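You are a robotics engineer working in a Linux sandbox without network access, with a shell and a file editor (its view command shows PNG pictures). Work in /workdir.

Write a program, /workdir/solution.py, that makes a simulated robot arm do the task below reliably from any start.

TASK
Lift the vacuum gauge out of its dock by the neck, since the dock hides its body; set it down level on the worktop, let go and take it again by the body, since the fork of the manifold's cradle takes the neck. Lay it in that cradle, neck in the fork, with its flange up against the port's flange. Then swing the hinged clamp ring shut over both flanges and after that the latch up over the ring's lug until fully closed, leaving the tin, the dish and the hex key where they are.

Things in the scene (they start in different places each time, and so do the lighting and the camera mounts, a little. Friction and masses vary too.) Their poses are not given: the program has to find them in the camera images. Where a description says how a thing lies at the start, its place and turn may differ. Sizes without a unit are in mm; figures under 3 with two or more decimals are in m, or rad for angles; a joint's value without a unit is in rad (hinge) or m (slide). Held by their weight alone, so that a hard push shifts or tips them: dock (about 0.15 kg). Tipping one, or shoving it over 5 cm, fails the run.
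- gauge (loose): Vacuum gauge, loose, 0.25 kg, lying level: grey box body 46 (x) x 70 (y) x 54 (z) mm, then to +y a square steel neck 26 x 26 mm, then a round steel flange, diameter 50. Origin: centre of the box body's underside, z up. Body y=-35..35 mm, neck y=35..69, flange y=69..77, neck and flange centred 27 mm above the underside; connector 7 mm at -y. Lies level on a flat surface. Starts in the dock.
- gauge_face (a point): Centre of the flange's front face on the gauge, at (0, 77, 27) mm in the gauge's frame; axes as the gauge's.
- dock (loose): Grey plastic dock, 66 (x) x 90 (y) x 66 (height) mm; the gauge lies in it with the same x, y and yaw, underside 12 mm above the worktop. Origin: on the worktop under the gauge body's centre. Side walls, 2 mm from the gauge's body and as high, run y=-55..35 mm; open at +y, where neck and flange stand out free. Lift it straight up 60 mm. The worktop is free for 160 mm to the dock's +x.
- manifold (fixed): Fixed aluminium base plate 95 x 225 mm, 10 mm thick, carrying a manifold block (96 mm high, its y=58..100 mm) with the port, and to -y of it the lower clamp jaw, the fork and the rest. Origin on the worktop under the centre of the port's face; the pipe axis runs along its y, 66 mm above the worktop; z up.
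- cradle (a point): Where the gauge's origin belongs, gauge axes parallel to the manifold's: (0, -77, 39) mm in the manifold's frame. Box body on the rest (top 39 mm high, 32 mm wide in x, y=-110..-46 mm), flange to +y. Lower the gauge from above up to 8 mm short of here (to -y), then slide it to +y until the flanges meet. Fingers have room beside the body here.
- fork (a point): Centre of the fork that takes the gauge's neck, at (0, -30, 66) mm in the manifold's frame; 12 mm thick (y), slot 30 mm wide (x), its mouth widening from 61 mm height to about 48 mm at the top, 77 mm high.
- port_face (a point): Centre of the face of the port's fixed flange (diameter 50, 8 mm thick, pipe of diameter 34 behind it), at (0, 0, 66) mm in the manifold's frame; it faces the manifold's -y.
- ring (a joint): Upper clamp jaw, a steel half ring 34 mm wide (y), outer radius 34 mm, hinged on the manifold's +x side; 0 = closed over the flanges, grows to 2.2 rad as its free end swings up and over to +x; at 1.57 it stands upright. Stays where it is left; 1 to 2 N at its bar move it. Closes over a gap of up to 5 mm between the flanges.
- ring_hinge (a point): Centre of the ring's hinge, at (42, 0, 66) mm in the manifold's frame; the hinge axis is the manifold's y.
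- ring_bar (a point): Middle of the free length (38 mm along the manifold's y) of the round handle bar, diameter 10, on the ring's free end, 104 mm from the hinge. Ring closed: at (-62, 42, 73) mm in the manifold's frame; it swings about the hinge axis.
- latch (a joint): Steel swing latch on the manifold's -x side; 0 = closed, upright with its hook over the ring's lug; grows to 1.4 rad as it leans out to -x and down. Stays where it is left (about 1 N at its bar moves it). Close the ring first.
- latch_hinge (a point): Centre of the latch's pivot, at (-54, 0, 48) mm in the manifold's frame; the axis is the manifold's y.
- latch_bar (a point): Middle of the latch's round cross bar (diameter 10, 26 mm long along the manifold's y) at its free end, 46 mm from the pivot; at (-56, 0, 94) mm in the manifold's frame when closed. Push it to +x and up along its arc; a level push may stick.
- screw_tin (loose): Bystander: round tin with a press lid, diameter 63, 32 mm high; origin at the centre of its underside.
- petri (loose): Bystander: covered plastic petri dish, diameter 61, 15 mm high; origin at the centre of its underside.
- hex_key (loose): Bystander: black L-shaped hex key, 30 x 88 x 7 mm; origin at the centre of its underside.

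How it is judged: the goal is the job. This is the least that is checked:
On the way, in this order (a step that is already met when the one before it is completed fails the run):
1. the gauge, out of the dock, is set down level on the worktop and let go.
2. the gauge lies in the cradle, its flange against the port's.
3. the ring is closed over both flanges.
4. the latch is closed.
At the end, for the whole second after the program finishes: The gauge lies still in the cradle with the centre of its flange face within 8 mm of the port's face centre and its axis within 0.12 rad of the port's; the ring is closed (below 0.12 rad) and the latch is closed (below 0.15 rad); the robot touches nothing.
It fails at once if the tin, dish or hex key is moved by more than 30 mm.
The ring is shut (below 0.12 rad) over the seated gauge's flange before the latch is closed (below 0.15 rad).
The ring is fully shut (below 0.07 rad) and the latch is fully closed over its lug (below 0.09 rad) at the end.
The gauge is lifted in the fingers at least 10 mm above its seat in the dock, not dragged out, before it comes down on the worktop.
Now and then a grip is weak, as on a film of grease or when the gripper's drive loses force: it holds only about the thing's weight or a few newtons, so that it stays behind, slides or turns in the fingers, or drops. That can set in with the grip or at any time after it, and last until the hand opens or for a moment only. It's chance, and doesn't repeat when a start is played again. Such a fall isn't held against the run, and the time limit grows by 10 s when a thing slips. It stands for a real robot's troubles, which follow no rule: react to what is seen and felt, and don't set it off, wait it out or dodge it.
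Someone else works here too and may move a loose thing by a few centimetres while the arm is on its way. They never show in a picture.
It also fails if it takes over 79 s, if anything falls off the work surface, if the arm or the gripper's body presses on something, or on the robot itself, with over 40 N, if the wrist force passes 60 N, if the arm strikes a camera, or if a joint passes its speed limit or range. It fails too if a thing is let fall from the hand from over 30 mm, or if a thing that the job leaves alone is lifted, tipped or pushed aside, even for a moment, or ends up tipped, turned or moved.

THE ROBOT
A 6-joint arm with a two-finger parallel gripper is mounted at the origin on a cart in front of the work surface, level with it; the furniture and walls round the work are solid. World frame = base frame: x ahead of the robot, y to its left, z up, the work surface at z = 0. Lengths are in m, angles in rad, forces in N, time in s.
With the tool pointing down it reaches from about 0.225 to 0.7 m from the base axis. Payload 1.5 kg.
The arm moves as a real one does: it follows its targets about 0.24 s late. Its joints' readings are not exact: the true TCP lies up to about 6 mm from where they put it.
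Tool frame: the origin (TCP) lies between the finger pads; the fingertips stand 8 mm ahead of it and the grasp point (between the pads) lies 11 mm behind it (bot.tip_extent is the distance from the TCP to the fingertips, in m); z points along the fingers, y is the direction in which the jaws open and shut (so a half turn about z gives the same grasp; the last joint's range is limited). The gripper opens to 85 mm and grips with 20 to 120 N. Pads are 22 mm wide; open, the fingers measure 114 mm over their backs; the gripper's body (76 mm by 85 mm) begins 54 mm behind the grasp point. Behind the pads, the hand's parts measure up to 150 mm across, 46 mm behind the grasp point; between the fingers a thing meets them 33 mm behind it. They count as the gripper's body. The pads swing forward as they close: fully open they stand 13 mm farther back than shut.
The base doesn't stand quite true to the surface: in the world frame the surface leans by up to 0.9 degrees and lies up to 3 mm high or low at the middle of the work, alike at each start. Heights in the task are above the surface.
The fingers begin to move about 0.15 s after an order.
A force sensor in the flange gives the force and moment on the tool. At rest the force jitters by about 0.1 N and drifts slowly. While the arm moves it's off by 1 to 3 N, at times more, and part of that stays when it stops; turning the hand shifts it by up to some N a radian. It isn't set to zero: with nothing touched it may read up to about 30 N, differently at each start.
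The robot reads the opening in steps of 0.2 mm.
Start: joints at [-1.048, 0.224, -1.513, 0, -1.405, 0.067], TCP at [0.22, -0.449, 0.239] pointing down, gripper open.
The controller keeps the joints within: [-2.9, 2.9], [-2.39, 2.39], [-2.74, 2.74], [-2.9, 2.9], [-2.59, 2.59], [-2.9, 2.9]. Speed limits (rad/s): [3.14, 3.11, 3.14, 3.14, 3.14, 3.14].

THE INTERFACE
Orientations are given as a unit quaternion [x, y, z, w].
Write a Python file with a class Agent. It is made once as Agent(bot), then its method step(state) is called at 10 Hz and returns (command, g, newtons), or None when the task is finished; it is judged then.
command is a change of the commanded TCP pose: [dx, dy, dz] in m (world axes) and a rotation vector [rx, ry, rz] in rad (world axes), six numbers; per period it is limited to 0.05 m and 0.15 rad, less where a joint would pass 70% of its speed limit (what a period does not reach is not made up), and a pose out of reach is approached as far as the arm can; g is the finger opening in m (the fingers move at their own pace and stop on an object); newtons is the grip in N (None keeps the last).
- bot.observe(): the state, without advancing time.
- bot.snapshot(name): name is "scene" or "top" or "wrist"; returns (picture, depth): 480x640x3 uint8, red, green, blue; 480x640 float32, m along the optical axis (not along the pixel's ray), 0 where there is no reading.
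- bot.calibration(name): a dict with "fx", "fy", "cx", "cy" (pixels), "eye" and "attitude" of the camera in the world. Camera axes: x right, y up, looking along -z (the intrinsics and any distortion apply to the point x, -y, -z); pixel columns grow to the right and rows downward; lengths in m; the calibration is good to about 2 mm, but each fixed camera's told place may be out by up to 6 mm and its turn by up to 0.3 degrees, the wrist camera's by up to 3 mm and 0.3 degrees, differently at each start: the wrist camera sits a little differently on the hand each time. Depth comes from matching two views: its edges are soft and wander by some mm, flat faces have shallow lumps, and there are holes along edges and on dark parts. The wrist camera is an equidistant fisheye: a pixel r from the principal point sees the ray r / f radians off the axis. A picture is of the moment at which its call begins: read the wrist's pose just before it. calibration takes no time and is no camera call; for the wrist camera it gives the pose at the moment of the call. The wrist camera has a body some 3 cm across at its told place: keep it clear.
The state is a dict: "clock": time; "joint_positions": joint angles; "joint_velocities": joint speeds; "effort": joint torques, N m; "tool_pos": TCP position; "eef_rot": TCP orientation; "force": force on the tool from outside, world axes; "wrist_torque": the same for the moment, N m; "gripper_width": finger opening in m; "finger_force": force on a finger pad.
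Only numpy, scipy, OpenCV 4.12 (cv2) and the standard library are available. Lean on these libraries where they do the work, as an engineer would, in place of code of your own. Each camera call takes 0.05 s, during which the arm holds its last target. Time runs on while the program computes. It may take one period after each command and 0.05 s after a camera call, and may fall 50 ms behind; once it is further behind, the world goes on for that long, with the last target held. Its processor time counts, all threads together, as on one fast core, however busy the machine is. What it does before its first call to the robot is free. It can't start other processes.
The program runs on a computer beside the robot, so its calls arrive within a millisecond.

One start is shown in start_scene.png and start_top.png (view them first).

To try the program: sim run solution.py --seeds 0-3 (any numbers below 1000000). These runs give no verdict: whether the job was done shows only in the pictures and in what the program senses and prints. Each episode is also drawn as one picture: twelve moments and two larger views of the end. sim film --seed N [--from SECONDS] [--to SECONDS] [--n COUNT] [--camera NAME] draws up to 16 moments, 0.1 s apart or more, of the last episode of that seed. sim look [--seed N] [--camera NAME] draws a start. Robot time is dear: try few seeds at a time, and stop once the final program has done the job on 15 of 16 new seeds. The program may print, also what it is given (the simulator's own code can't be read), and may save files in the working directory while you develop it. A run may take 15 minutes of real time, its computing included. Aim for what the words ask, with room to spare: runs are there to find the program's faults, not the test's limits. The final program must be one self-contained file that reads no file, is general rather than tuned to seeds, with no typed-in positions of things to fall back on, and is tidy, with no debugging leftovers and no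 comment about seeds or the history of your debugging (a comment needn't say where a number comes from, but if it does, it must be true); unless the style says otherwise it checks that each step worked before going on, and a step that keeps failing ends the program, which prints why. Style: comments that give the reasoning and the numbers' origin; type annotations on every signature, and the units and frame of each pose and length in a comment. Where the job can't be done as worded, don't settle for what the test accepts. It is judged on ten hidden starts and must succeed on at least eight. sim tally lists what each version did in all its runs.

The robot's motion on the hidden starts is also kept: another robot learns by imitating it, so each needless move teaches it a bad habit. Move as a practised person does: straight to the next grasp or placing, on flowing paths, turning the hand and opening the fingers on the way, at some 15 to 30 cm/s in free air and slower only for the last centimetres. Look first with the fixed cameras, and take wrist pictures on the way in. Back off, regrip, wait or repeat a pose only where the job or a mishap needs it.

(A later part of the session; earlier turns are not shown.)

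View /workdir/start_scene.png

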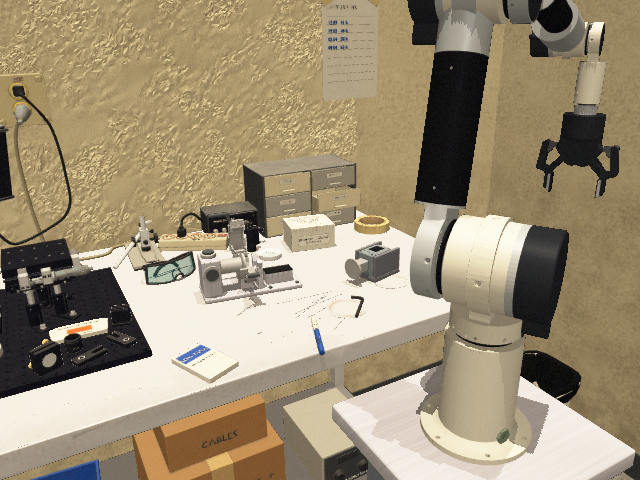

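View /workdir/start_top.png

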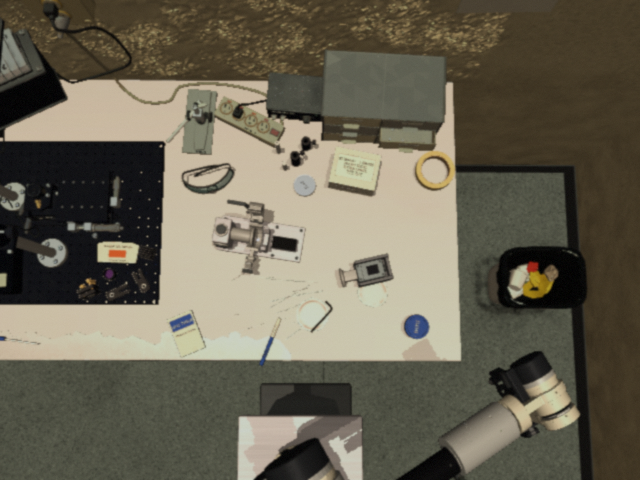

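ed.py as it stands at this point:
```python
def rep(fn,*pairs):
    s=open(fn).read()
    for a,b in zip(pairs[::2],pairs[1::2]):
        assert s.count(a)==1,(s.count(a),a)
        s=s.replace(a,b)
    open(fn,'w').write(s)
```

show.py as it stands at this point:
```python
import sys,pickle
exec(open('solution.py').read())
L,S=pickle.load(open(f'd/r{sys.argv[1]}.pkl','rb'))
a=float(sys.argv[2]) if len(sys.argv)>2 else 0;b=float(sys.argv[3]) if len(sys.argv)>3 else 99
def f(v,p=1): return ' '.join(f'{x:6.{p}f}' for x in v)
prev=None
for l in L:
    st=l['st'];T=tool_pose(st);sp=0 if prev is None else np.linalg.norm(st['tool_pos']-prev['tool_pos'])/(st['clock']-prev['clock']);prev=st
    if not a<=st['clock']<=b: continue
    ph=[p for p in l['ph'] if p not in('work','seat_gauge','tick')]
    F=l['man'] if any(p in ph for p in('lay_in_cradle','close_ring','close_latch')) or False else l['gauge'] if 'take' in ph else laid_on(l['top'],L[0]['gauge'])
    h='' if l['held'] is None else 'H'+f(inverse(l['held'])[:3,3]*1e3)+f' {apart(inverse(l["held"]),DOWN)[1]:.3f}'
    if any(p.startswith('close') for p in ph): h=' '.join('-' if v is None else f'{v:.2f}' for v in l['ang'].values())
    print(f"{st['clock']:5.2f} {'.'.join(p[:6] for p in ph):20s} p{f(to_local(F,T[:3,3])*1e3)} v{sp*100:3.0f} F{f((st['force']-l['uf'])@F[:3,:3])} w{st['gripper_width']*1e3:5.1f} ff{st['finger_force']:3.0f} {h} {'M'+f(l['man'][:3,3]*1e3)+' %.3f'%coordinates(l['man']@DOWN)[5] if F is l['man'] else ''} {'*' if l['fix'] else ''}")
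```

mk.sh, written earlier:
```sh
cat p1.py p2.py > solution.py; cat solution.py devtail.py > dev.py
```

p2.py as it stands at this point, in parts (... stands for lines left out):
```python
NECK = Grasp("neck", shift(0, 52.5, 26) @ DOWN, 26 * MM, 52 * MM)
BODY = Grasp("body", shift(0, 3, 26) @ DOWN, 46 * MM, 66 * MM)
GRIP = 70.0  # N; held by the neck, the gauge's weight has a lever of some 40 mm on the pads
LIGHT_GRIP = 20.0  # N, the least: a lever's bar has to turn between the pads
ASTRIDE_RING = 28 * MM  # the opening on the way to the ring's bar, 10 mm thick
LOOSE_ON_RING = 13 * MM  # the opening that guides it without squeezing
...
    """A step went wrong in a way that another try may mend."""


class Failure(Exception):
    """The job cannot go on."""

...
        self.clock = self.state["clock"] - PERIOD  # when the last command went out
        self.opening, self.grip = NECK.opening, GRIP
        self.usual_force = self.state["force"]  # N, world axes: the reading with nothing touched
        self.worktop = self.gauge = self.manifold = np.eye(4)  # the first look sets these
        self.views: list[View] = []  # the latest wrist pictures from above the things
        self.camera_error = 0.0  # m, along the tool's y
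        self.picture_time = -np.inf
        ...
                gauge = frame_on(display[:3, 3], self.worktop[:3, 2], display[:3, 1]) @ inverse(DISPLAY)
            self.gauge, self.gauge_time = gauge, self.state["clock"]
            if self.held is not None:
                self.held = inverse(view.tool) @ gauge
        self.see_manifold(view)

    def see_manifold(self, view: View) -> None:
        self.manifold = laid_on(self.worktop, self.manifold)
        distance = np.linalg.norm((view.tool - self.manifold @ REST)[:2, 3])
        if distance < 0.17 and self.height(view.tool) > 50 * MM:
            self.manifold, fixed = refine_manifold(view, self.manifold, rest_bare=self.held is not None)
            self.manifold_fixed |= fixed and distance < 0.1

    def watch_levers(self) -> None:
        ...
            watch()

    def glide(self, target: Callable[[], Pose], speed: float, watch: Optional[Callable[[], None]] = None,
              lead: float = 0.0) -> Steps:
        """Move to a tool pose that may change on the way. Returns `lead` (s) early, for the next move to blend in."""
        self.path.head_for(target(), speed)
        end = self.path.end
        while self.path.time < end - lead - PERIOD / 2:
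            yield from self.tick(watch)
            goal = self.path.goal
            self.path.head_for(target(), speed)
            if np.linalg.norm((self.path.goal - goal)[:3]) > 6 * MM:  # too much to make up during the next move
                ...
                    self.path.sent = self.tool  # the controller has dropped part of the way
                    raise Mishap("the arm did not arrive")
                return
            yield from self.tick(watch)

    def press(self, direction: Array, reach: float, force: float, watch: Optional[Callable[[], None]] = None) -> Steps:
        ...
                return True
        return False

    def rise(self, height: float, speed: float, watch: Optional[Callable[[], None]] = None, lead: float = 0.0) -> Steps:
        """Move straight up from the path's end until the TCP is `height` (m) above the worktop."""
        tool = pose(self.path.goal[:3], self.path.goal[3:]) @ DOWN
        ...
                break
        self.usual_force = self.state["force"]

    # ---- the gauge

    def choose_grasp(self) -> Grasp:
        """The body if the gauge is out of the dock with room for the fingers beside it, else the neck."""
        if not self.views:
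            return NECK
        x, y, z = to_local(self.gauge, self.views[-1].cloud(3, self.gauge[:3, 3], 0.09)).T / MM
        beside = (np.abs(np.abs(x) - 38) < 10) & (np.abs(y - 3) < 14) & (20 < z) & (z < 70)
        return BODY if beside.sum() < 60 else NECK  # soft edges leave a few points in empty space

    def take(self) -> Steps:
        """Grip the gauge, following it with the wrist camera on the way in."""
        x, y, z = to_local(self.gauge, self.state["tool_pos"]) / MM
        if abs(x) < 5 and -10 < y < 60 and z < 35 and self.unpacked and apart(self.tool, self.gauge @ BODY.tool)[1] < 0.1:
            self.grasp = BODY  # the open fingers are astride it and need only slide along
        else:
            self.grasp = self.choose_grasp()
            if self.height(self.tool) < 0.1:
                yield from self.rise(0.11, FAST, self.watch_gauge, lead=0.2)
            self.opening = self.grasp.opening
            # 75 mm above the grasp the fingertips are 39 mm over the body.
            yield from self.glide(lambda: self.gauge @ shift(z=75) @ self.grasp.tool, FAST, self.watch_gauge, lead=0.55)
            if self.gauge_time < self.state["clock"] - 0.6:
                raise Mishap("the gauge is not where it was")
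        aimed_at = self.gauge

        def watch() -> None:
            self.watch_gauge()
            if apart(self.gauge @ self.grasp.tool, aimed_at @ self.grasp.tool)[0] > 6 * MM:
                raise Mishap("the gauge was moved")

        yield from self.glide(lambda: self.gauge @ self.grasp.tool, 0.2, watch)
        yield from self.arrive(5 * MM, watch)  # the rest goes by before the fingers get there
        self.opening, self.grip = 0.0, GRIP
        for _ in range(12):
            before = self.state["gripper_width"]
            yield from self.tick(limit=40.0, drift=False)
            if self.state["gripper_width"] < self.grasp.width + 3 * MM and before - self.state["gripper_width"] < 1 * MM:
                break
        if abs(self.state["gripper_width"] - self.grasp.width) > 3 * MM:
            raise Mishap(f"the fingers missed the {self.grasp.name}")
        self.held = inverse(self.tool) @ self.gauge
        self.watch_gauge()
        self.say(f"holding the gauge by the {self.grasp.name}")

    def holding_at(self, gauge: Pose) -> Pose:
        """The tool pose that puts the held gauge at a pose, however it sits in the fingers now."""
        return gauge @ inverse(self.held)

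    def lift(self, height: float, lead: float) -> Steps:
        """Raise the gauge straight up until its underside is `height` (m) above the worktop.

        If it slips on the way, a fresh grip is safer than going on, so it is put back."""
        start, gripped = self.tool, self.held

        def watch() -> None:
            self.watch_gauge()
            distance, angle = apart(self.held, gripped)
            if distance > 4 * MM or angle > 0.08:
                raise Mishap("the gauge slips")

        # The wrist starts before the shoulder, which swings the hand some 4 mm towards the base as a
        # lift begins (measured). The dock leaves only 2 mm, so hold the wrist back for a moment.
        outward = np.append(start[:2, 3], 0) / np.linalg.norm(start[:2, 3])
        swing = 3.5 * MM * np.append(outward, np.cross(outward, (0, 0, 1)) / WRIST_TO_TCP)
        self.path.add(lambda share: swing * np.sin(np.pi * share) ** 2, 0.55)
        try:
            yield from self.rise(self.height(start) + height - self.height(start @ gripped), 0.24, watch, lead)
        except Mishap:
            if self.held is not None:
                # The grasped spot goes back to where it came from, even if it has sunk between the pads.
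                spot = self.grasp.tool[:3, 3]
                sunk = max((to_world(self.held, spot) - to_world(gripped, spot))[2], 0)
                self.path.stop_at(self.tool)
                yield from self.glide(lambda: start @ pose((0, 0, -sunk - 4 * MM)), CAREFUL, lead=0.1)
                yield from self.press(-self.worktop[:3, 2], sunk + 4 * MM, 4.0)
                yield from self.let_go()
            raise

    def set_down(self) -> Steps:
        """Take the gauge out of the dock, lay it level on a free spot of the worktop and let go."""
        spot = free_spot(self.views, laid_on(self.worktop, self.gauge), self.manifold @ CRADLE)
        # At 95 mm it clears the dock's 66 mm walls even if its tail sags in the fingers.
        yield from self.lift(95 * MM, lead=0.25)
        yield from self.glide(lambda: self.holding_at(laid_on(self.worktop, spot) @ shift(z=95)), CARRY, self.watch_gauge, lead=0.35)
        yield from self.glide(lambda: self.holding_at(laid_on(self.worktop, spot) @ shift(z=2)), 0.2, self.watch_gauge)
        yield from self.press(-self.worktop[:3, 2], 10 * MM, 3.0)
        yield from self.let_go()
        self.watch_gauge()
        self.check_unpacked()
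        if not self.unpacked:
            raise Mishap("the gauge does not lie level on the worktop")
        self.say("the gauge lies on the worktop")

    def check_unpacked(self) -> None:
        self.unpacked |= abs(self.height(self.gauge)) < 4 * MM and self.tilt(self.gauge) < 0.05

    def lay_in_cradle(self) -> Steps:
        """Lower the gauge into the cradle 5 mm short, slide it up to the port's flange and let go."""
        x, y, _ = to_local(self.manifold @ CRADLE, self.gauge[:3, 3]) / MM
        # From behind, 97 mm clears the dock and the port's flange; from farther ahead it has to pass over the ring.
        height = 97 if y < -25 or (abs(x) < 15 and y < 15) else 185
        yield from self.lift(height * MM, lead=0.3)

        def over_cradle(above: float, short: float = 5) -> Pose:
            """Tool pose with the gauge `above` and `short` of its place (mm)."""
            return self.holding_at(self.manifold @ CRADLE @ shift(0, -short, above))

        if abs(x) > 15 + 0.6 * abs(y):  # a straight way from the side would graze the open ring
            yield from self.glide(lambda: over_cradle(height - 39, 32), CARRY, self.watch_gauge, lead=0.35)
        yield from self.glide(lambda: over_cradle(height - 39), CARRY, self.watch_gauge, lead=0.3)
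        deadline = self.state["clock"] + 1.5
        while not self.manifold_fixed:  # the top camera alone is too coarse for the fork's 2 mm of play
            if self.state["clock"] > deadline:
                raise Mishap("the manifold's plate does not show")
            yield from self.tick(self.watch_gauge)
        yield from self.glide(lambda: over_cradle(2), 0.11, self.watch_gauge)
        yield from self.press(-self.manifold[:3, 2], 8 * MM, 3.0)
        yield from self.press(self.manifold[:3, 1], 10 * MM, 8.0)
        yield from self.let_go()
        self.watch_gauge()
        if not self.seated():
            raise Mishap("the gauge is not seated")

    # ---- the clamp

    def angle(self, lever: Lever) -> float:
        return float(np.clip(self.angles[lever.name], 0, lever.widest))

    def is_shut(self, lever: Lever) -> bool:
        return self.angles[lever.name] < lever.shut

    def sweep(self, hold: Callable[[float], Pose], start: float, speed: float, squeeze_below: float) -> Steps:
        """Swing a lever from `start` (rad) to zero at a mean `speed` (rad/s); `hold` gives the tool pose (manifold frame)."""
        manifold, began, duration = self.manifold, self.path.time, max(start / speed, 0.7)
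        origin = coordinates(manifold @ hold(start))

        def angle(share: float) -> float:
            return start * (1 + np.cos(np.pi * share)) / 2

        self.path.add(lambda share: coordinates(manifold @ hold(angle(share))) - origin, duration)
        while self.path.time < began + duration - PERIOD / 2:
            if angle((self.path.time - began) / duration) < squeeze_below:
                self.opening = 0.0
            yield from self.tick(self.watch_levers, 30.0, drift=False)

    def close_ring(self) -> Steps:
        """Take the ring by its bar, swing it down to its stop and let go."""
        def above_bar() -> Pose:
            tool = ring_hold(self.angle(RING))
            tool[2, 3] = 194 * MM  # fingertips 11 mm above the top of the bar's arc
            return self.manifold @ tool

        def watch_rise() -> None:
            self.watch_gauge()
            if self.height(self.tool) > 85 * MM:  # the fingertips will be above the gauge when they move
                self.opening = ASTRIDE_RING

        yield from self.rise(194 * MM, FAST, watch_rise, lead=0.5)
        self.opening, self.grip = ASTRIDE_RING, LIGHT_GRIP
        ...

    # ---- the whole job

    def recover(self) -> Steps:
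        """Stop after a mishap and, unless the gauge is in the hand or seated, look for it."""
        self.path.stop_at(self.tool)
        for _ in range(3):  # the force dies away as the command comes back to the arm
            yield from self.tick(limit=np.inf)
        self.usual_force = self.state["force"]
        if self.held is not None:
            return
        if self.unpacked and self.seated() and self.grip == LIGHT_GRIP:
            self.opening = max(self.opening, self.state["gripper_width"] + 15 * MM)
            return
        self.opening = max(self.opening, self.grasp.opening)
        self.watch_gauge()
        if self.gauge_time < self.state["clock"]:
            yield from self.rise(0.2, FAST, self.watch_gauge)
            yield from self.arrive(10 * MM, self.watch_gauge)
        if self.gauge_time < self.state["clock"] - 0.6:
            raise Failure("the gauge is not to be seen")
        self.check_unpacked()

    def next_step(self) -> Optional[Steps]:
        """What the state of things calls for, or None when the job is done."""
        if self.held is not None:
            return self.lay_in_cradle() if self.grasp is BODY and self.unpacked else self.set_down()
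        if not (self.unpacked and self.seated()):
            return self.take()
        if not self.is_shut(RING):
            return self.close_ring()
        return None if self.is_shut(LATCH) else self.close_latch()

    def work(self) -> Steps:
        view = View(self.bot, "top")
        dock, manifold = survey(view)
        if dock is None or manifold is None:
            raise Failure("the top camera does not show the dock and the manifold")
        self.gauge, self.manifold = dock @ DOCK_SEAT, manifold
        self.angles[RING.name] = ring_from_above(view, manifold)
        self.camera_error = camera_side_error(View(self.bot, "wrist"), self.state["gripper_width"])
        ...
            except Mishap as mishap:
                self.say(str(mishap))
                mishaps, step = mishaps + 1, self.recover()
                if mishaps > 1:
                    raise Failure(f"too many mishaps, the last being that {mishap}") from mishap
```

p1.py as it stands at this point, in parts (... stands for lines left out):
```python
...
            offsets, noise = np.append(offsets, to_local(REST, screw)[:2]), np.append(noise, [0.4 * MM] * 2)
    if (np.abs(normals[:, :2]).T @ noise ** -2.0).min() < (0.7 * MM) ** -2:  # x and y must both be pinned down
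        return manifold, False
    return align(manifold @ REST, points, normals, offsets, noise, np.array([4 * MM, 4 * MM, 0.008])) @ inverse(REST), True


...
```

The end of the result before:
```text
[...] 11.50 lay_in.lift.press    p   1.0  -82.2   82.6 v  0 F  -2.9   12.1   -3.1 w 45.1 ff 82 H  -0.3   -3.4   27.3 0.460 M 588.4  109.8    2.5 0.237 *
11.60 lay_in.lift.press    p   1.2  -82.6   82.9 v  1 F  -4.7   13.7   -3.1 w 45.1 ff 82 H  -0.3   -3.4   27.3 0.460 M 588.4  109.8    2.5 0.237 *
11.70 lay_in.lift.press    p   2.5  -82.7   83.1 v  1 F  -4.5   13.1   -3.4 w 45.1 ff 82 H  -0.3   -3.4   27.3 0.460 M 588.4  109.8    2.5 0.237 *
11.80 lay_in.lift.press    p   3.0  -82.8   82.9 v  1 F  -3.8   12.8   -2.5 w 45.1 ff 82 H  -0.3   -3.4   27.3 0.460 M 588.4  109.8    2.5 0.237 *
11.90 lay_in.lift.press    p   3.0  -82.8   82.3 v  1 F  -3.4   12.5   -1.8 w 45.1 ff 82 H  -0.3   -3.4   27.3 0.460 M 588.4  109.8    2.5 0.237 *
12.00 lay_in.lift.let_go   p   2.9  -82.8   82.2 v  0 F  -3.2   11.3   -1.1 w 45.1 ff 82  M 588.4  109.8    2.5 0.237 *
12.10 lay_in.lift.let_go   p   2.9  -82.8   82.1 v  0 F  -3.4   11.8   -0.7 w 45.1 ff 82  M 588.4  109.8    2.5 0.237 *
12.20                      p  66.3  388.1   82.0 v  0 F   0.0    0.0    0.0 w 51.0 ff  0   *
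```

```bash
cd /workdir; python3 - <<'E'
from ed import rep
s=open('p2.py').read()
a=s.index("    # ---- the gauge\n");b=s.index("    # ---- the clamp")
s=s[:a]+'''    # ---- the gauge

    def choose_grasp(self) -> Grasp:
        """The body, unless the dock stands where the fingers would go."""
        x, y, _ = to_local(self.dock, to_world(self.gauge, np.array([[-38, 3, 27], [38, 3, 27]]) * MM)).T / MM
        return NECK if np.any((np.abs(x) < 46) & (-70 < y) & (y < 50)) else BODY

    def take(self) -> Steps:
        """Grip the gauge, following it with the wrist camera on the way in."""
        self.grasp = self.choose_grasp()
        x, y, z = to_local(self.gauge, self.state["tool_pos"]) / MM
        astride = abs(x) < 6 and -10 < y < 58 and z < 60 and apart(self.tool, self.gauge @ self.grasp.tool)[1] < 0.12
        if not astride:  # if they are, the open fingers need only slide along it
            yield from self.rise(self.height(self.gauge) + 85 * MM, FAST, self.watch_gauge, lead=0.2)
            self.opening = self.grasp.opening
            # 75 mm above the grasp the fingertips are 39 mm over the body.
            yield from self.glide(lambda: self.gauge @ shift(z=75) @ self.grasp.tool, FAST, self.watch_gauge, lead=0.55)
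            if self.gauge_time < self.state["clock"] - 0.6:
                raise Mishap("the gauge is not where it was")
        aimed_at = self.gauge

        def watch() -> None:
            self.watch_gauge()
            if apart(self.gauge @ self.grasp.tool, aimed_at @ self.grasp.tool)[0] > 6 * MM:
                raise Mishap("the gauge was moved")

        yield from self.glide(lambda: self.gauge @ self.grasp.tool, 0.2, watch)
        yield from self.arrive(8 * MM, watch)  # the rest goes by before the fingers get there
        self.opening, self.grip = 0.0, GRIP
        for _ in range(12):
            before = self.state["gripper_width"]
            yield from self.tick(limit=40.0, drift=False)
            if self.state["gripper_width"] < self.grasp.width + 3 * MM and before - self.state["gripper_width"] < 1 * MM:
                break
        if abs(self.state["gripper_width"] - self.grasp.width) > 3 * MM:
            raise Mishap(f"the fingers missed the {self.grasp.name}")
        if self.grip_is_weak():
            raise Mishap("the grip is weak")
        self.held = inverse(self.tool) @ self.gauge
        self.watch_gauge()
        self.say(f"holding the gauge by the {self.grasp.name}")

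    def grip_is_weak(self) -> bool:
        return self.state["finger_force"] < 0.4 * GRIP

    def twist(self) -> float:
        """How far (rad) the held gauge has turned in the fingers."""
        return apart(inverse(self.held), self.grasp.tool)[1]

    def holding_at(self, gauge: Pose) -> Pose:
        """The tool pose that puts the held gauge at a pose, however it sits in the fingers now."""
        return gauge @ inverse(self.held)

    def carry(self, clear: float, target: Callable[[], Pose], lead: float) -> Steps:
        """Lift the gauge straight up until it is `clear` (m) of the worktop, and on to a tool pose.

        If the grip fails before the hand has left that line, the gauge is put back for a fresh
        grip. Later the quickest way down is to go on, allowing for how it has slipped."""
        start, gripped = self.tool, self.held
        ends = to_world(start @ gripped, np.array([[0, -35, 0], [0, 77, 2]]) * MM)  # its lowest points, if tilted
        lowest = to_local(self.worktop, ends)[:, 2].min()

        def on_the_line() -> bool:
            return np.linalg.norm(to_local(start, self.state["tool_pos"])[:2]) < 6 * MM

        def watch() -> None:
            self.watch_gauge()
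            distance, angle = apart(self.held, gripped)
            if on_the_line() and (distance > 4 * MM or angle > 0.08 or self.grip_is_weak()):
                raise Slip("the grip fails")

        # The wrist starts before the shoulder, which swings the hand some 4 mm towards the base as a
        # lift begins (measured). The dock leaves only 2 mm, so hold the wrist back for a moment.
        outward = np.append(start[:2, 3], 0) / np.linalg.norm(start[:2, 3])
        swing = 3.5 * MM * np.append(outward, np.cross(outward, (0, 0, 1)) / WRIST_TO_TCP)
        self.path.add(lambda share: swing * np.sin(np.pi * share) ** 2, 0.65)
        try:
            yield from self.rise(self.height(start) + clear - lowest, 0.24, watch, lead=0.25)
            yield from self.glide(target, CARRY, watch, lead)
        except Slip:
            if lowest > 45 * MM:  # higher than the cradle: it was picked up from no support
                raise
            # The grasped spot goes back to where it came from, even if it has sunk between the pads.
            spot = self.grasp.tool[:3, 3]
            sunk = max((to_world(self.held, spot) - to_world(gripped, spot))[2], 0)
            self.path.stop_at(self.tool)
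            yield from self.glide(lambda: start @ pose((0, 0, -sunk - 1 * MM)), CAREFUL)
            yield from self.press(-self.worktop[:3, 2], 3 * MM, 4.0)
            yield from self.let_go()
            raise

    def set_down(self) -> Steps:
        """Take the gauge out of the dock, lay it level on a free spot of the worktop and let go."""
        if self.spot is None:
            self.spot = free_spot(self.views, laid_on(self.worktop, self.gauge), self.manifold @ CRADLE)

        def over_spot(above: float) -> Pose:
            """Tool pose with the gauge `above` (mm) the spot."""
            return self.holding_at(laid_on(self.worktop, self.spot) @ shift(z=above))

        # At 95 mm it clears the dock's 66 mm walls even if its tail sags in the fingers.
        yield from self.carry(95 * MM, lambda: over_spot(95), lead=0.35)
        yield from self.glide(lambda: over_spot(2), 0.2, self.watch_gauge)
        yield from self.press(-self.worktop[:3, 2], 10 * MM, 3.0)
        yield from self.let_go()
        self.watch_gauge()
        if not self.lies_level():
            raise Mishap("the gauge does not lie level on the worktop")
        self.unpacked = True
        self.say("the gauge lies on the worktop")

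    def lies_level(self) -> bool:
        return abs(self.height(self.gauge)) < 4 * MM and self.tilt(self.gauge) < 0.05

    def lower_into_cradle(self) -> Steps:
        """Bring the gauge over the cradle and lower it onto the rest, 5 mm short of the port."""
        def over_cradle(above: float, short: float = 5) -> Pose:
            """Tool pose with the gauge `above` and `short` of its place (mm)."""
            if self.twist() > MOST_TWIST:
                raise Mishap("the gauge has turned in the fingers")
            return self.holding_at(self.manifold @ CRADLE @ shift(0, -short, above))

        x, y, _ = to_local(self.manifold @ CRADLE, self.gauge[:3, 3]) / MM
        way = np.linspace(self.gauge[:2, 3], (self.manifold @ CRADLE)[:2, 3], 20)
        from_dock = np.linalg.norm(way - self.dock[:2, 3], axis=1)
        above = 58  # mm over the rest: the flange then clears the port's by 8 mm
        if y > -25 and (abs(x) > 15 or y > 15):
            above = 145  # from beside the clamp the way leads over the open ring
        # On a long way that leads off from the dock, a rising slope clears the bystanders, rest and fork.
        sloping = y < -150 and from_dock.min() > min(from_dock[0] - 3 * MM, 0.13)
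        clear = (45 if sloping else 39 + above) * MM
        if abs(x) > 15 + 0.6 * abs(y):  # a straight way from the side would graze the open ring
            yield from self.carry(clear, lambda: over_cradle(above, 32), lead=0.35)
            yield from self.glide(lambda: over_cradle(above), CARRY, self.watch_gauge, lead=0.3)
        else:
            yield from self.carry(clear, lambda: over_cradle(above), lead=0.3)
        deadline = self.state["clock"] + 1.5
        while not self.manifold_fixed:  # the top camera alone is too coarse for the fork's 2 mm of play
            if self.state["clock"] > deadline:
                raise Mishap("the manifold's plate does not show")
            yield from self.tick(self.watch_gauge)
        yield from self.glide(lambda: over_cradle(above), CARRY, self.watch_gauge, lead=0.25)
        yield from self.glide(lambda: over_cradle(2), 0.11, self.watch_gauge, limit=12.0)
        yield from self.press(-self.manifold[:3, 2], 8 * MM, 3.0)

    def lay_in_cradle(self) -> Steps:
        """Lay the gauge in the cradle, slide it up to the port's flange and let go."""
        x, y, z = to_local(self.manifold @ CRADLE, self.gauge[:3, 3])
        if not (abs(x) < 3 * MM and -9 * MM < y < 2 * MM and abs(z) < 2 * MM and self.tilt(self.gauge) < 0.05):
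            yield from self.lower_into_cradle()
        yield from self.press(self.manifold[:3, 1], 12 * MM, 8.0)
        yield from self.let_go()
        self.watch_gauge()
        if not self.seated():
            raise Mishap("the gauge is not seated")
        self.say("the gauge is seated")

'''+s[b:]
a=s.index("    def recover(self)");b=s.index("    def work(self")
s=s[:a]+'''    def recover(self) -> Steps:
        """Stop after a mishap, free the fingers unless they hold the gauge, and see where it is."""
        self.path.stop_at(self.tool)
        if self.held is None and self.grip == LIGHT_GRIP:  # at the clamp
            self.opening = max(self.opening, self.state["gripper_width"] + 15 * MM)
        elif self.held is None:
            self.opening = max(self.opening, self.grasp.opening)
        for _ in range(4):  # the force dies away as the command comes back to the arm
            yield from self.tick(limit=np.inf)
        self.usual_force = self.state["force"]
        self.watch_gauge()
        if self.held is not None or (self.grip == LIGHT_GRIP and self.seated()):
            return
        if self.gauge_time < self.state["clock"]:
            yield from self.rise(0.2, FAST, self.watch_gauge)
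            yield from self.arrive(10 * MM, self.watch_gauge)
        if self.gauge_time < self.state["clock"] - 0.6:
            raise Failure("the gauge is not to be seen")
        self.unpacked |= self.lies_level()

    def next_step(self) -> Optional[Steps]:
        """What the state of things calls for, or None when the job is done."""
        if self.held is not None:
            ready = self.unpacked and self.grasp is BODY and self.twist() <= MOST_TWIST
            return self.lay_in_cradle() if ready else self.set_down()
        if not (self.unpacked and self.seated()):
            return self.take()
        if not self.is_shut(RING):
            return self.close_ring()
        return None if self.is_shut(LATCH) else self.close_latch()

'''+s[b:]
open('p2.py','w').write(s)
rep('p2.py','''class Failure(Exception):''','''class Slip(Mishap):
    """The grip failed as the gauge was being lifted."""


class Failure(Exception):''',
"LIGHT_GRIP = 20.0","MOST_TWIST = 0.2  # rad in the fingers; a hand that leans more to make up for it would touch the open ring\nLIGHT_GRIP = 20.0",
"self.worktop = self.gauge = self.manifold = np.eye(4)  # the first look sets these\n","self.worktop = self.dock = self.gauge = self.manifold = np.eye(4)  # the first look sets these\n        self.spot: Optional[Pose] = None  # where the gauge is set down\n",
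"self.gauge, self.manifold = dock @ DOCK_SEAT, manifold","self.dock, self.gauge, self.manifold = dock, dock @ DOCK_SEAT, manifold",
'''                self.held = inverse(view.tool) @ gauge
''','''                self.held = inverse(view.tool) @ gauge
            elif self.spot is None:  # not yet lifted, so it shows where the dock is
                dock = gauge @ inverse(DOCK_SEAT)
                change = dock[:2, 3] - self.dock[:2, 3]
                # A small change is the top camera's error, which the manifold shares; a large one is someone's doing.
                if np.linalg.norm(change) < 15 * MM and not self.manifold_fixed:
                    self.manifold = pose((*change, 0)) @ self.manifold
                self.dock = dock
''','''              lead: float = 0.0) -> Steps:
        """Move''','''              lead: float = 0.0, limit: float = 20.0) -> Steps:
        """Move''','''            yield from self.tick(watch)
            goal =''','''            yield from self.tick(watch, limit)
            goal =''',"if mishaps > 1","if mishaps > 5")
rep('p1.py',"4 * MM, 4 * MM, 0.008","4 * MM, 4 * MM, 0.012")
E
sh mk.sh; sim run dev.py --seeds 1; python3 show.py 6 8.5 30
```

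```text
seed 1: stopped at 24.68 s: the arm or the gripper's body pressed on something with over 40 N (gripper body on manifold_c23) (24.68 s, 0.05 s of it while the program computed)
  peaks (forces smoothed over 0.04 s; joint_speed as a share of its limit): {'wrist_N': 39.21, 'joint_speed': 0.43}
  printed:
    log 6
      3.3 s  holding the gauge by the neck
      6.0 s  the gauge lies on the worktop
      7.2 s  holding the gauge by the body
     12.2 s  the gauge is seated
     18.8 s  holding the gauge by the body
     19.8 s  the gauge is seated
     21.3 s  met a force of 27 N
     22.1 s  met a force of 20 N
     24.5 s  met a force of 23 N
seed 1 drawn, picture: /workdir/pics/film_21_1.png
1 run
 8.50 lay_in.lower_.carry.glide p -48.0 -321.0   81.8 v 18 F   0.2   -0.2   -0.4 w 45.1 ff 75 H  -0.1    3.4   26.8 0.004 M 590.9  107.6    2.6 0.208 
 8.65 lay_in.lower_.carry.glide p -41.3 -288.7   87.6 v 22 F  -0.1    0.2   -0.0 w 45.1 ff 75 H  -0.1    3.4   26.8 0.004 M 590.9  107.6    2.6 0.208 
 8.75 lay_in.lower_.carry.glide p -36.3 -265.0   91.9 v 24 F   0.5   -0.2    0.0 w 45.1 ff 75 H  -0.1    3.4   26.7 0.005 M 590.9  107.6    2.7 0.208 
 8.90 lay_in.lower_.carry.glide p -28.4 -225.5   99.0 v 27 F  -0.3   -0.0   -0.5 w 45.1 ff 75 H  -0.1    3.4   26.7 0.005 M 590.9  107.6    2.7 0.208 
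 9.00 lay_in.lower_.carry.glide p -22.8 -200.0  103.5 v 26 F   0.2   -0.1   -0.0 w 45.1 ff 75 H   0.0    3.3   26.7 0.008 M 590.9  107.6    2.8 0.208 
 9.15 lay_in.lower_.carry.glide p -13.9 -162.3  110.2 v 26 F   0.6    0.5    0.7 w 45.1 ff 75 H   0.0    3.3   26.7 0.008 M 590.9  107.6    2.8 0.208 
 9.25 lay_in.lower_.carry.glide p  -9.7 -140.7  114.2 v 22 F   0.6    0.3    0.2 w 45.1 ff 75 H   0.2    3.3   26.7 0.014 M 590.9  107.6    2.7 0.208 
 9.40 lay_in.lower_        p  -4.7 -113.2  119.0 v 19 F  -0.0    0.5   -0.5 w 45.1 ff 75 H   0.2    3.3   26.7 0.014 M 590.9  107.6    2.7 0.208 
 9.50 lay_in.lower_        p  -3.1 -100.6  121.0 v 13 F   0.1   -0.1   -0.1 w 45.1 ff 75 H   0.1    3.3   26.7 0.013 M 590.9  107.6    2.6 0.208 
 9.65 lay_in.lower_        p  -0.8  -87.6  123.2 v  9 F   0.3   -0.2    0.2 w 45.1 ff 75 H   0.1    3.3   26.7 0.013 M 590.9  107.6    2.6 0.208 
 9.75 lay_in.lower_.glide  p  -2.2  -85.1  124.1 v  4 F   0.0    0.1    0.4 w 45.1 ff 75 H   0.2    3.3   26.7 0.015 M 592.5  109.9    2.6 0.208 *
 9.90 lay_in.lower_.glide  p  -2.1  -82.2  124.1 v  2 F  -0.2   -0.1   -0.2 w 45.1 ff 75 H   0.2    3.3   26.7 0.015 M 592.5  109.9    2.6 0.208 *
10.00 lay_in.lower_.glide  p  -0.7  -82.1  124.1 v  1 F   0.0   -0.1   -0.3 w 45.1 ff 75 H   0.2    3.3   26.7 0.014 M 588.7  109.9    2.6 0.238 *
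10.15 lay_in.lower_.glide  p  -0.2  -80.8  124.0 v  1 F  -0.0   -0.1    0.7 w 45.1 ff 75 H   0.2    3.3   26.7 0.014 M 588.7  109.9    2.6 0.238 *
10.25 lay_in.lower_.glide  p   1.4  -80.2  118.7 v  6 F   0.3    0.0    0.3 w 45.1 ff 75 H   0.3    3.2   26.7 0.019 M 588.7  109.8    2.5 0.237 *
10.40 lay_in.lower_.glide  p   0.2  -79.3  103.2 v 10 F   0.1    0.1   -0.5 w 45.1 ff 75 H   0.3    3.2   26.7 0.019 M 588.7  109.8    2.5 0.237 *
10.50 lay_in.lower_.glide  p   0.5  -79.1   93.5 v 10 F   0.3    0.0   -0.1 w 45.1 ff 75 H   0.2    3.2   26.7 0.014 M 588.4  109.7    2.5 0.239 *
10.65 lay_in.lower_.glide  p   0.1  -78.9   79.8 v  9 F  -0.2    0.0   -0.3 w 45.1 ff 75 H   0.2    3.2   26.7 0.014 M 588.4  109.7    2.5 0.239 *
10.75 lay_in.lower_.press  p   0.3  -78.9   74.3 v  5 F   0.0    0.1   -0.1 w 45.1 ff 75 H   0.1    3.2   26.7 0.013 M 588.4  109.7    2.6 0.238 *
10.90 lay_in.lower_.press  p   0.5  -79.0   70.3 v  3 F   0.2    0.1    0.6 w 45.1 ff 75 H   0.1    3.2   26.7 0.013 M 588.4  109.7    2.6 0.238 *
11.00 lay_in.lower_.press  p   0.7  -79.0   68.7 v  2 F  -0.1   -0.3    0.3 w 45.1 ff 75 H   0.1    3.2   26.7 0.013 M 588.4  109.7    2.6 0.238 *
11.10 lay_in.lower_.press  p   0.6  -79.0   67.0 v  2 F  -0.2    0.1    0.5 w 45.1 ff 75 H   0.1    3.2   26.7 0.013 M 588.4  109.7    2.6 0.238 *
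11.20 lay_in.press         p   0.7  -79.0   66.6 v  0 F  -2.1    0.5   13.7 w 45.1 ff 77 H   0.1    3.2   26.7 0.013 M 588.4  109.7    2.6 0.238 *
11.30 lay_in.press         p   1.1  -79.1   66.6 v  0 F  -3.3    0.3   19.6 w 45.1 ff 77 H   0.1    3.2   26.7 0.013 M 588.4  109.7    2.6 0.238 *
11.40 lay_in.press         p   1.2  -79.1   66.6 v  0 F  -2.1   -1.1   18.3 w 45.1 ff 77 H   0.1    3.2   26.7 0.013 M 588.4  109.7    2.6 0.238 *
11.50 lay_in.press         p   1.3  -78.8   66.7 v  0 F  -0.7   -3.1   16.2 w 45.1 ff 77 H   0.1    3.2   26.7 0.013 M 588.4  109.7    2.6 0.238 *
11.60 lay_in.press         p   1.5  -77.9   66.7 v  1 F  -0.6   -2.6   15.7 w 45.1 ff 77 H   0.1    3.2   26.7 0.013 M 588.4  109.7    2.6 0.238 *
11.70 lay_in.press         p   1.8  -76.6   66.7 v  1 F  -0.8   -3.0   15.0 w 45.1 ff 77 H   0.1    3.2   26.7 0.013 M 588.4  109.7    2.6 0.238 *
11.80 lay_in.press         p   2.0  -75.2   66.7 v  1 F  -0.7   -2.7   14.6 w 45.1 ff 77 H   0.1    3.2   26.7 0.013 M 588.4  109.7    2.6 0.238 *
11.90 lay_in.press         p   2.1  -74.6   66.7 v  1 F   1.3   -6.3   16.6 w 45.1 ff 77 H   0.1    3.2   26.7 0.013 M 588.4  109.7    2.6 0.238 *
12.00 lay_in.let_go        p   2.0  -74.5   66.7 v  0 F   1.5  -10.8   17.2 w 45.1 ff 77  M 588.4  109.7    2.6 0.238 *
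12.10 lay_in.let_go        p   1.9  -74.5   66.7 v  0 F   2.1  -12.1   14.9 w 45.1 ff 77  M 588.4  109.7    2.6 0.238 *
12.20 close_.rise.glide    p   1.4  -73.8   66.2 v  1 F   0.0    0.0    0.0 w 51.0 ff  0 1.73 1.40 M 588.2  109.7    2.5 0.239 *
12.35 close_.rise.glide    p   0.9  -73.0   65.5 v  1 F   0.1   -0.3   -0.4 w 65.9 ff  0 1.73 1.40 M 588.2  109.7    2.5 0.239 *
12.45 close_.rise.glide    p   0.6  -72.6   65.8 v  1 F   0.2   -0.1   -0.2 w 65.9 ff  0 1.73 1.40 M 588.1  109.7    2.5 0.240 *
12.60 close_.glide         p  -2.2  -72.8   73.7 v  6 F  -0.2    0.3   -0.5 w 65.9 ff  0 1.73 1.40 M 588.1  109.7    2.5 0.240 *
12.70 close_.glide         p  -1.6  -73.8   88.8 v 15 F  -0.3   -0.2    0.4 w 65.9 ff  0 1.73 1.40 M 588.3  109.8    2.5 0.239 *
12.85 close_.glide         p   0.7  -74.4  121.1 v 22 F   0.3    0.2   -0.2 w 53.0 ff  0 1.73 1.40 M 588.3  109.8    2.5 0.239 *
12.95 close_.glide         p   1.7  -73.0  142.5 v 22 F  -0.1   -0.4    0.4 w 37.8 ff  0 1.73 1.40 M 589.3  110.4    2.4 0.236 *
13.10 close_.glide         p  11.5  -58.7  173.0 v 23 F  -0.4    0.2   -0.2 w 28.0 ff  0 1.73 1.40 M 589.3  110.4    2.4 0.236 *
13.20 close_.glide         p  21.0  -42.9  188.5 v 24 F  -0.2   -0.2    0.7 w 28.0 ff  0 1.73 0.86 M 589.8  111.3    2.1 0.229 *
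13.35 close_.glide         p  39.0  -12.2  196.8 v 24 F   0.6   -0.0   -0.5 w 28.0 ff  0 1.73 0.86 M 589.8  111.3    2.1 0.229 *
13.45 close_.glide         p  48.6    5.5  198.6 v 21 F  -0.4   -0.3    0.1 w 28.0 ff  0 1.74 0.85 M 589.8  111.6    1.6 0.232 *
13.60 close_.glide         p  59.9   25.8  197.6 v 16 F   0.1    0.1   -0.0 w 28.0 ff  0 1.74 0.85 M 589.8  111.6    1.6 0.232 *
13.70 close_.glide         p  61.8   32.9  191.4 v 10 F   0.2    0.2   -0.5 w 28.0 ff  0 1.75 0.85 M 589.9  112.0    1.4 0.231 *
13.85 close_.arrive        p  66.1   38.3  179.0 v  9 F   0.3    0.3   -0.4 w 28.0 ff  0 1.75 0.85 M 589.9  112.0    1.4 0.231 *
13.95 close_.sweep         p  66.8   39.9  172.2 v  7 F  -0.3    0.1    0.0 w 28.0 ff  0 1.75 0.86 M 589.8  111.8    1.3 0.232 *
14.10 close_.sweep         p  67.2   41.0  166.7 v  4 F  -0.0    0.1    0.5 w 28.0 ff  0 1.75 0.86 M 589.8  111.8    1.3 0.232 *
14.20 close_.sweep         p  66.3   41.2  164.3 v  3 F   0.9   -0.2    1.4 w 22.1 ff  0 1.75 0.86 M 589.8  111.8    1.3 0.233 *
14.35 close_.sweep         p  61.0   41.4  160.8 v  4 F   1.2   -0.6    0.5 w 13.0 ff  0 1.75 0.86 M 589.8  111.8    1.3 0.233 *
14.45 close_.sweep         p  54.7   41.4  162.5 v  6 F   0.5    0.6   -0.5 w 13.0 ff  0 1.75 0.86 M 589.8  112.0    1.4 0.231 *
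14.60 close_.sweep         p  40.4   41.5  164.0 v 10 F   1.8    0.1    0.7 w 13.0 ff  0 1.75 0.86 M 589.8  112.0    1.4 0.231 *
14.70 close_.sweep         p  28.7   41.1  162.4 v 12 F   2.0   -0.5    0.9 w 13.0 ff  0 1.75 0.85 M 589.6  112.3    1.6 0.230 *
14.85 close_.sweep         p   7.0   41.1  156.9 v 15 F   0.6    0.1    1.9 w 13.0 ff  0 1.75 0.85 M 589.6  112.3    1.6 0.230 *
14.95 close_.sweep         p  -6.2   41.4  150.0 v 15 F   0.3   -0.8    0.5 w 13.0 ff  0 1.75 0.86 M 589.6  112.1    1.9 0.230 *
15.10 close_.sweep         p -26.2   41.4  135.7 v 16 F   2.0   -1.6    2.4 w  9.1 ff 26 1.75 0.86 M 589.6  112.1    1.9 0.230 *
15.20 close_.sweep         p -36.2   41.4  124.8 v 15 F  -0.5   -0.7    3.4 w  9.1 ff 27 1.75 0.85 M 589.6  112.1    2.3 0.230 *
15.35 close_.sweep         p -49.1   41.4  106.0 v 15 F   1.5   -1.1    3.0 w  9.1 ff 27 1.75 0.85 M 589.6  112.1    2.3 0.230 *
15.45 close_.sweep         p -54.1   41.4   95.4 v 12 F  -0.5   -0.9    3.4 w  9.1 ff 28 1.75 0.86 M 589.6  112.1    2.5 0.230 *
15.60 close_.press_.press  p -58.0   41.3   84.2 v  8 F  -1.2   -1.3    3.2 w  9.1 ff 28 1.75 0.86 M 589.6  112.1    2.5 0.230 *
15.70 close_.press_.press  p -59.7   41.3   77.8 v  7 F  -2.0   -1.6    2.8 w  9.1 ff 28 1.75 0.86 M 589.6  112.1    2.5 0.230 *
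15.80 close_.press_.press  p -60.9   41.3   72.4 v  5 F  -1.4   -1.1    2.5 w  9.1 ff 28 1.75 0.86 M 589.6  112.1    2.5 0.230 *
15.90 close_.press_.press  p -61.5   41.3   69.0 v  3 F  -2.1   -1.2    2.8 w  9.1 ff 28 1.75 0.86 M 589.6  112.1    2.5 0.230 *
16.00 close_.press_.press  p -61.8   41.3   66.8 v  2 F  -2.8   -1.8    3.4 w  9.1 ff 28 1.75 0.86 M 589.6  112.1    2.5 0.230 *
16.10 close_.press_.press  p -62.0   41.3   64.9 v  2 F  -3.5   -1.8    3.6 w  9.1 ff 29 1.75 0.86 M 589.6  112.1    2.5 0.230 *
16.20 close_.press_.press  p -62.2   41.3   63.3 v  2 F  -4.5   -1.3    3.5 w  9.1 ff 29 1.75 0.86 M 589.6  112.1    2.5 0.230 *
16.30 close_.press_.press  p -62.3   41.3   61.7 v  2 F  -4.7   -1.0    3.4 w  9.1 ff 29 1.75 0.86 M 589.6  112.1    2.5 0.230 *
16.40 close_.press_.press  p -62.5   41.3   60.2 v  2 F  -5.2   -1.7    3.3 w  9.1 ff 29 1.75 0.86 M 589.6  112.1    2.5 0.230 *
16.50 close_.press_        p -62.5   41.3   58.9 v  1 F  -6.7   -1.2    9.8 w  9.1 ff 29 0.00 0.86 M 589.6  112.1    2.5 0.230 *
16.60 take.rise.glide      p -63.6  121.4   19.0 v  0 F  -8.8   -0.5   15.6 w  9.1 ff 30   *
16.70 take.rise.glide      p -62.5  121.5   18.8 v  1 F   0.4   -0.0    0.5 w 15.0 ff  0   *
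16.85 take.rise.glide      p -62.2  121.6   18.8 v  0 F  -0.3   -0.1   -0.0 w 28.0 ff  0   *
16.95 take.rise.glide      p -65.8  121.2   21.1 v  4 F  -0.4   -0.2   -0.3 w 28.0 ff  0   *
17.10 take.glide           p -64.7  121.1   41.3 v 13 F   0.2    0.3   -0.2 w 28.0 ff  0   *
17.20 take.glide           p -63.2  121.3   57.3 v 16 F   0.0    0.1   -0.3 w 28.0 ff  0   *
17.35 take.glide           p -61.8  121.3   76.0 v 12 F   0.0   -0.3   -0.1 w 41.3 ff  0   *
17.45 take.glide           p -61.3  117.5   82.4 v  7 F  -0.2    0.6    0.4 w 56.2 ff  0   *
17.60 take.glide           p -51.5  101.2   90.9 v 14 F  -0.2    0.1    0.5 w 65.9 ff  0   *
17.70 take.glide           p -42.1   84.5   91.8 v 19 F   0.3    0.5   -0.3 w 65.9 ff  0   *
17.85 take.glide           p -24.2   53.7   87.2 v 24 F   0.4   -0.7    0.4 w 65.9 ff  0   *
17.95 take.glide           p -15.7   36.2   77.5 v 22 F  -0.3   -0.3   -0.1 w 65.9 ff  0   *
18.10 take.glide           p  -6.4   15.9   55.1 v 21 F   0.5   -0.5   -0.1 w 65.9 ff  0   *
18.20 take.arrive          p  -2.6    9.5   43.0 v 14 F   0.1   -0.1    0.1 w 65.9 ff  0   *
18.35 take                 p  -0.9    5.4   32.0 v  8 F  -0.2    0.2   -0.0 w 65.9 ff  0   *
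18.45 take                 p  -0.1    4.3   29.4 v  3 F  -1.1    0.5    0.0 w 65.9 ff  0   *
18.55 take                 p   0.5    3.7   28.5 v  1 F  -0.8    0.3   -0.1 w 60.2 ff  0   *
18.65 take                 p   0.7    3.3   28.2 v  1 F  -1.7    5.5   27.1 w 45.6 ff 32   *
18.75 lay_in.press         p   2.6  -75.0   68.0 v  0 F  -9.8    2.0   20.4 w 45.1 ff 75 H  -0.1    3.3   28.3 0.015 M 588.3  109.7    2.5 0.239 *
18.90 lay_in.press         p   2.6  -75.0   68.0 v  0 F  -9.8    1.9   20.5 w 45.1 ff 75 H  -0.1    3.3   28.3 0.015 M 588.3  109.7    2.5 0.239 *
19.00 lay_in.press         p   2.6  -75.0   68.0 v  0 F  -9.8    2.0   20.2 w 45.1 ff 75 H  -0.1    3.3   28.3 0.015 M 588.3  109.7    2.5 0.239 *
19.10 lay_in.press         p   2.6  -75.0   68.0 v  0 F  -9.7    2.2   20.3 w 45.1 ff 75 H  -0.1    3.3   28.3 0.015 M 588.3  109.7    2.5 0.239 *
19.20 lay_in.press         p   2.6  -75.0   68.0 v  0 F -10.3    1.8   20.6 w 45.1 ff 75 H  -0.1    3.3   28.3 0.015 M 588.3  109.7    2.5 0.239 *
19.30 lay_in.press         p   2.6  -75.0   68.0 v  0 F -12.1   -0.2   19.4 w 45.1 ff 75 H  -0.1    3.3   28.3 0.015 M 588.3  109.7    2.5 0.239 *
19.40 lay_in.press         p   2.6  -75.0   68.0 v  0 F -13.9   -3.7   16.8 w 45.1 ff 75 H  -0.1    3.3   28.3 0.015 M 588.3  109.7    2.5 0.239 *
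19.50 lay_in.press         p   2.6  -74.9   68.0 v  0 F -16.9   -5.8   16.5 w 45.1 ff 75 H  -0.1    3.3   28.3 0.015 M 588.3  109.7    2.5 0.239 *
19.60 lay_in.let_go        p   2.6  -74.6   68.0 v  0 F -16.7   -8.8   19.3 w 45.1 ff 75  M 588.3  109.7    2.5 0.239 *
19.70 lay_in.let_go        p   2.5  -74.6   68.0 v  0 F -16.5  -10.3   19.4 w 45.1 ff 75  M 588.3  109.7    2.5 0.239 *
19.80 close_.rise.glide    p   3.5  -73.8   68.0 v  1 F   0.0    0.0    0.0 w 51.0 ff  0 0.00 0.86 M 588.2  109.8    2.5 0.240 *
19.95 close_.glide         p   3.8  -73.5   67.7 v  0 F  -1.4   -0.3   -1.5 w 65.9 ff  0 0.00 0.86 M 588.2  109.8    2.5 0.240 *
20.05 close_.glide         p   3.7  -73.9   67.6 v  0 F  -0.7   -0.2   -0.7 w 65.9 ff  0 0.00 0.86 M 588.2  109.7    2.5 0.240 *
20.20 close_.glide         p  -0.3  -74.1   72.7 v  4 F  -0.3    0.3   -0.4 w 53.0 ff  0 0.00 0.86 M 588.2  109.7    2.5 0.240 *
20.30 close_.glide         p  -0.3  -74.3   85.1 v 12 F  -0.2    0.1   -5.5 w 45.0 ff 54 0.00 0.86 M 588.3  109.8    2.5 0.240 *
20.45 close_.glide         p   3.4  -74.2  105.1 v 14 F  13.5   -0.3  -11.8 w 45.0 ff 56 0.00 0.86 M 588.3  109.8    2.5 0.240 *
20.55 close_.glide         p   3.7  -73.6  113.3 v  8 F  14.5   -1.4  -10.1 w 45.0 ff 62 0.00 0.86 M 589.2  109.6    2.5 0.228 *
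20.70 close_.glide         p  -3.0  -69.2  118.6 v  6 F  -0.8   -0.7    0.5 w 45.0 ff 67 0.00 0.86 M 589.2  109.6    2.5 0.228 *
20.80 close_.glide         p  -7.0  -67.0  121.7 v  6 F   9.1  -12.0    8.7 w 45.0 ff 71 0.00 0.86 M 588.3  110.2    2.6 0.237 *
20.95 close_.glide         p -18.5  -64.8  124.2 v  8 F  -1.7  -14.5   10.7 w 45.1 ff 68 0.00 0.86 M 588.3  110.2    2.6 0.237 *
21.05 close_.glide         p -27.3  -56.2  120.6 v 13 F   0.4    0.1   -0.8 w 45.0 ff 67 0.00 0.86 M 588.2  110.4    2.7 0.234 *
21.20 close_.glide         p -33.0  -50.5  122.3 v  5 F   7.8   -6.6    4.4 w 45.0 ff 55 0.00 0.86 M 588.2  110.4    2.7 0.234 *
21.30 recove               p  14.6  405.7  123.3 v  6 F  25.2   -8.8   -3.3 w 45.0 ff 61   *
21.40 recove               p  11.9  404.4  124.1 v  3 F  30.0  -11.8   -3.8 w 45.0 ff 66   *
21.50 recove               p   6.1  404.5  124.8 v  6 F   1.1  -10.1    0.3 w 50.9 ff  6   *
21.60 recove               p   9.2  400.9  126.9 v  5 F   0.1  -19.6    8.3 w 64.8 ff 13   *
21.70 recove.rise.glide    p  12.7  400.6  129.3 v  4 F   0.0    0.0    0.0 w 65.9 ff 10   *
21.85 recove.rise.glide    p  14.7  401.1  130.6 v  2 F  -0.6    0.9    0.7 w 65.9 ff 10   *
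21.95 recove.rise.glide    p  15.5  401.4  131.9 v  2 F   3.4    2.2   -6.2 w 65.9 ff  7   *
22.10 recove               p  14.9  403.4  136.2 v  3 F   5.3   14.5  -13.4 w 65.9 ff  0   *
22.20 recove               p  14.7  403.8  146.8 v 11 F   4.4   12.3  -10.9 w 65.9 ff  0   *
22.30 recove               p  16.6  404.4  152.0 v  6 F   3.4   11.8  -10.9 w 65.9 ff  0   *
22.40 recove               p  16.5  404.3  151.2 v  1 F   2.2   11.2   -9.4 w 65.9 ff  0   *
22.50 take.glide           p-113.6  140.1  138.6 v  3 F   0.0    0.0    0.0 w 65.9 ff  0   *
22.65 take.glide           p-107.1  139.7  136.7 v  5 F   0.3   -0.1   -0.0 w 65.9 ff  0   *
22.75 take.glide           p-113.1  134.8  134.3 v  3 F   0.3    0.1    0.5 w 65.9 ff  0   *
22.90 take.glide           p-109.1  134.6  133.0 v  3 F  -4.3   -0.5   -1.3 w 65.9 ff  2   *
23.00 take.glide           p-109.4  127.3  133.6 v  5 F   0.4    0.3    0.4 w 65.9 ff  0   *
23.15 take.glide           p-104.8  122.2  133.2 v  5 F   0.7    0.1    0.3 w 65.9 ff  0   *
23.25 take.glide           p -94.1  125.2  129.0 v  6 F   0.2   -0.0    0.1 w 65.9 ff  0   *
23.40 take.glide           p -86.1  117.1  127.5 v  8 F   0.6   -0.2    0.3 w 65.9 ff  0   *
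23.50 take.glide           p -84.4  109.2  127.4 v  7 F   0.7   -0.1    0.1 w 65.9 ff  0   *
23.65 take.glide           p -75.6  100.0  126.0 v  9 F   0.5   -0.2   -0.1 w 65.9 ff  0   *
23.75 take.glide           p -69.9   93.9  122.6 v 10 F   0.4   -0.5    0.3 w 65.9 ff  0   *
23.90 take.glide           p -60.4   82.0  121.1 v 10 F   0.5   -0.4    0.3 w 65.9 ff  0   *
24.00 take.glide           p -56.5   75.3  119.4 v  9 F   0.6    0.4    0.3 w 65.9 ff  0   *
24.15 take.glide           p -48.0   66.2  118.3 v  8 F   0.5   -0.6   -0.2 w 65.9 ff  0   *
24.25 take.glide           p -45.9   61.7  117.2 v  6 F   0.1   -0.6    0.1 w 65.9 ff  0   *
24.40 take.glide           p -41.5   57.1  116.0 v  4 F   0.6   -0.3    0.4 w 65.9 ff  0   *
24.50 recove               p   6.6  319.1   66.3 v 10 F   4.2    4.0   21.8 w 65.9 ff  0   *
```

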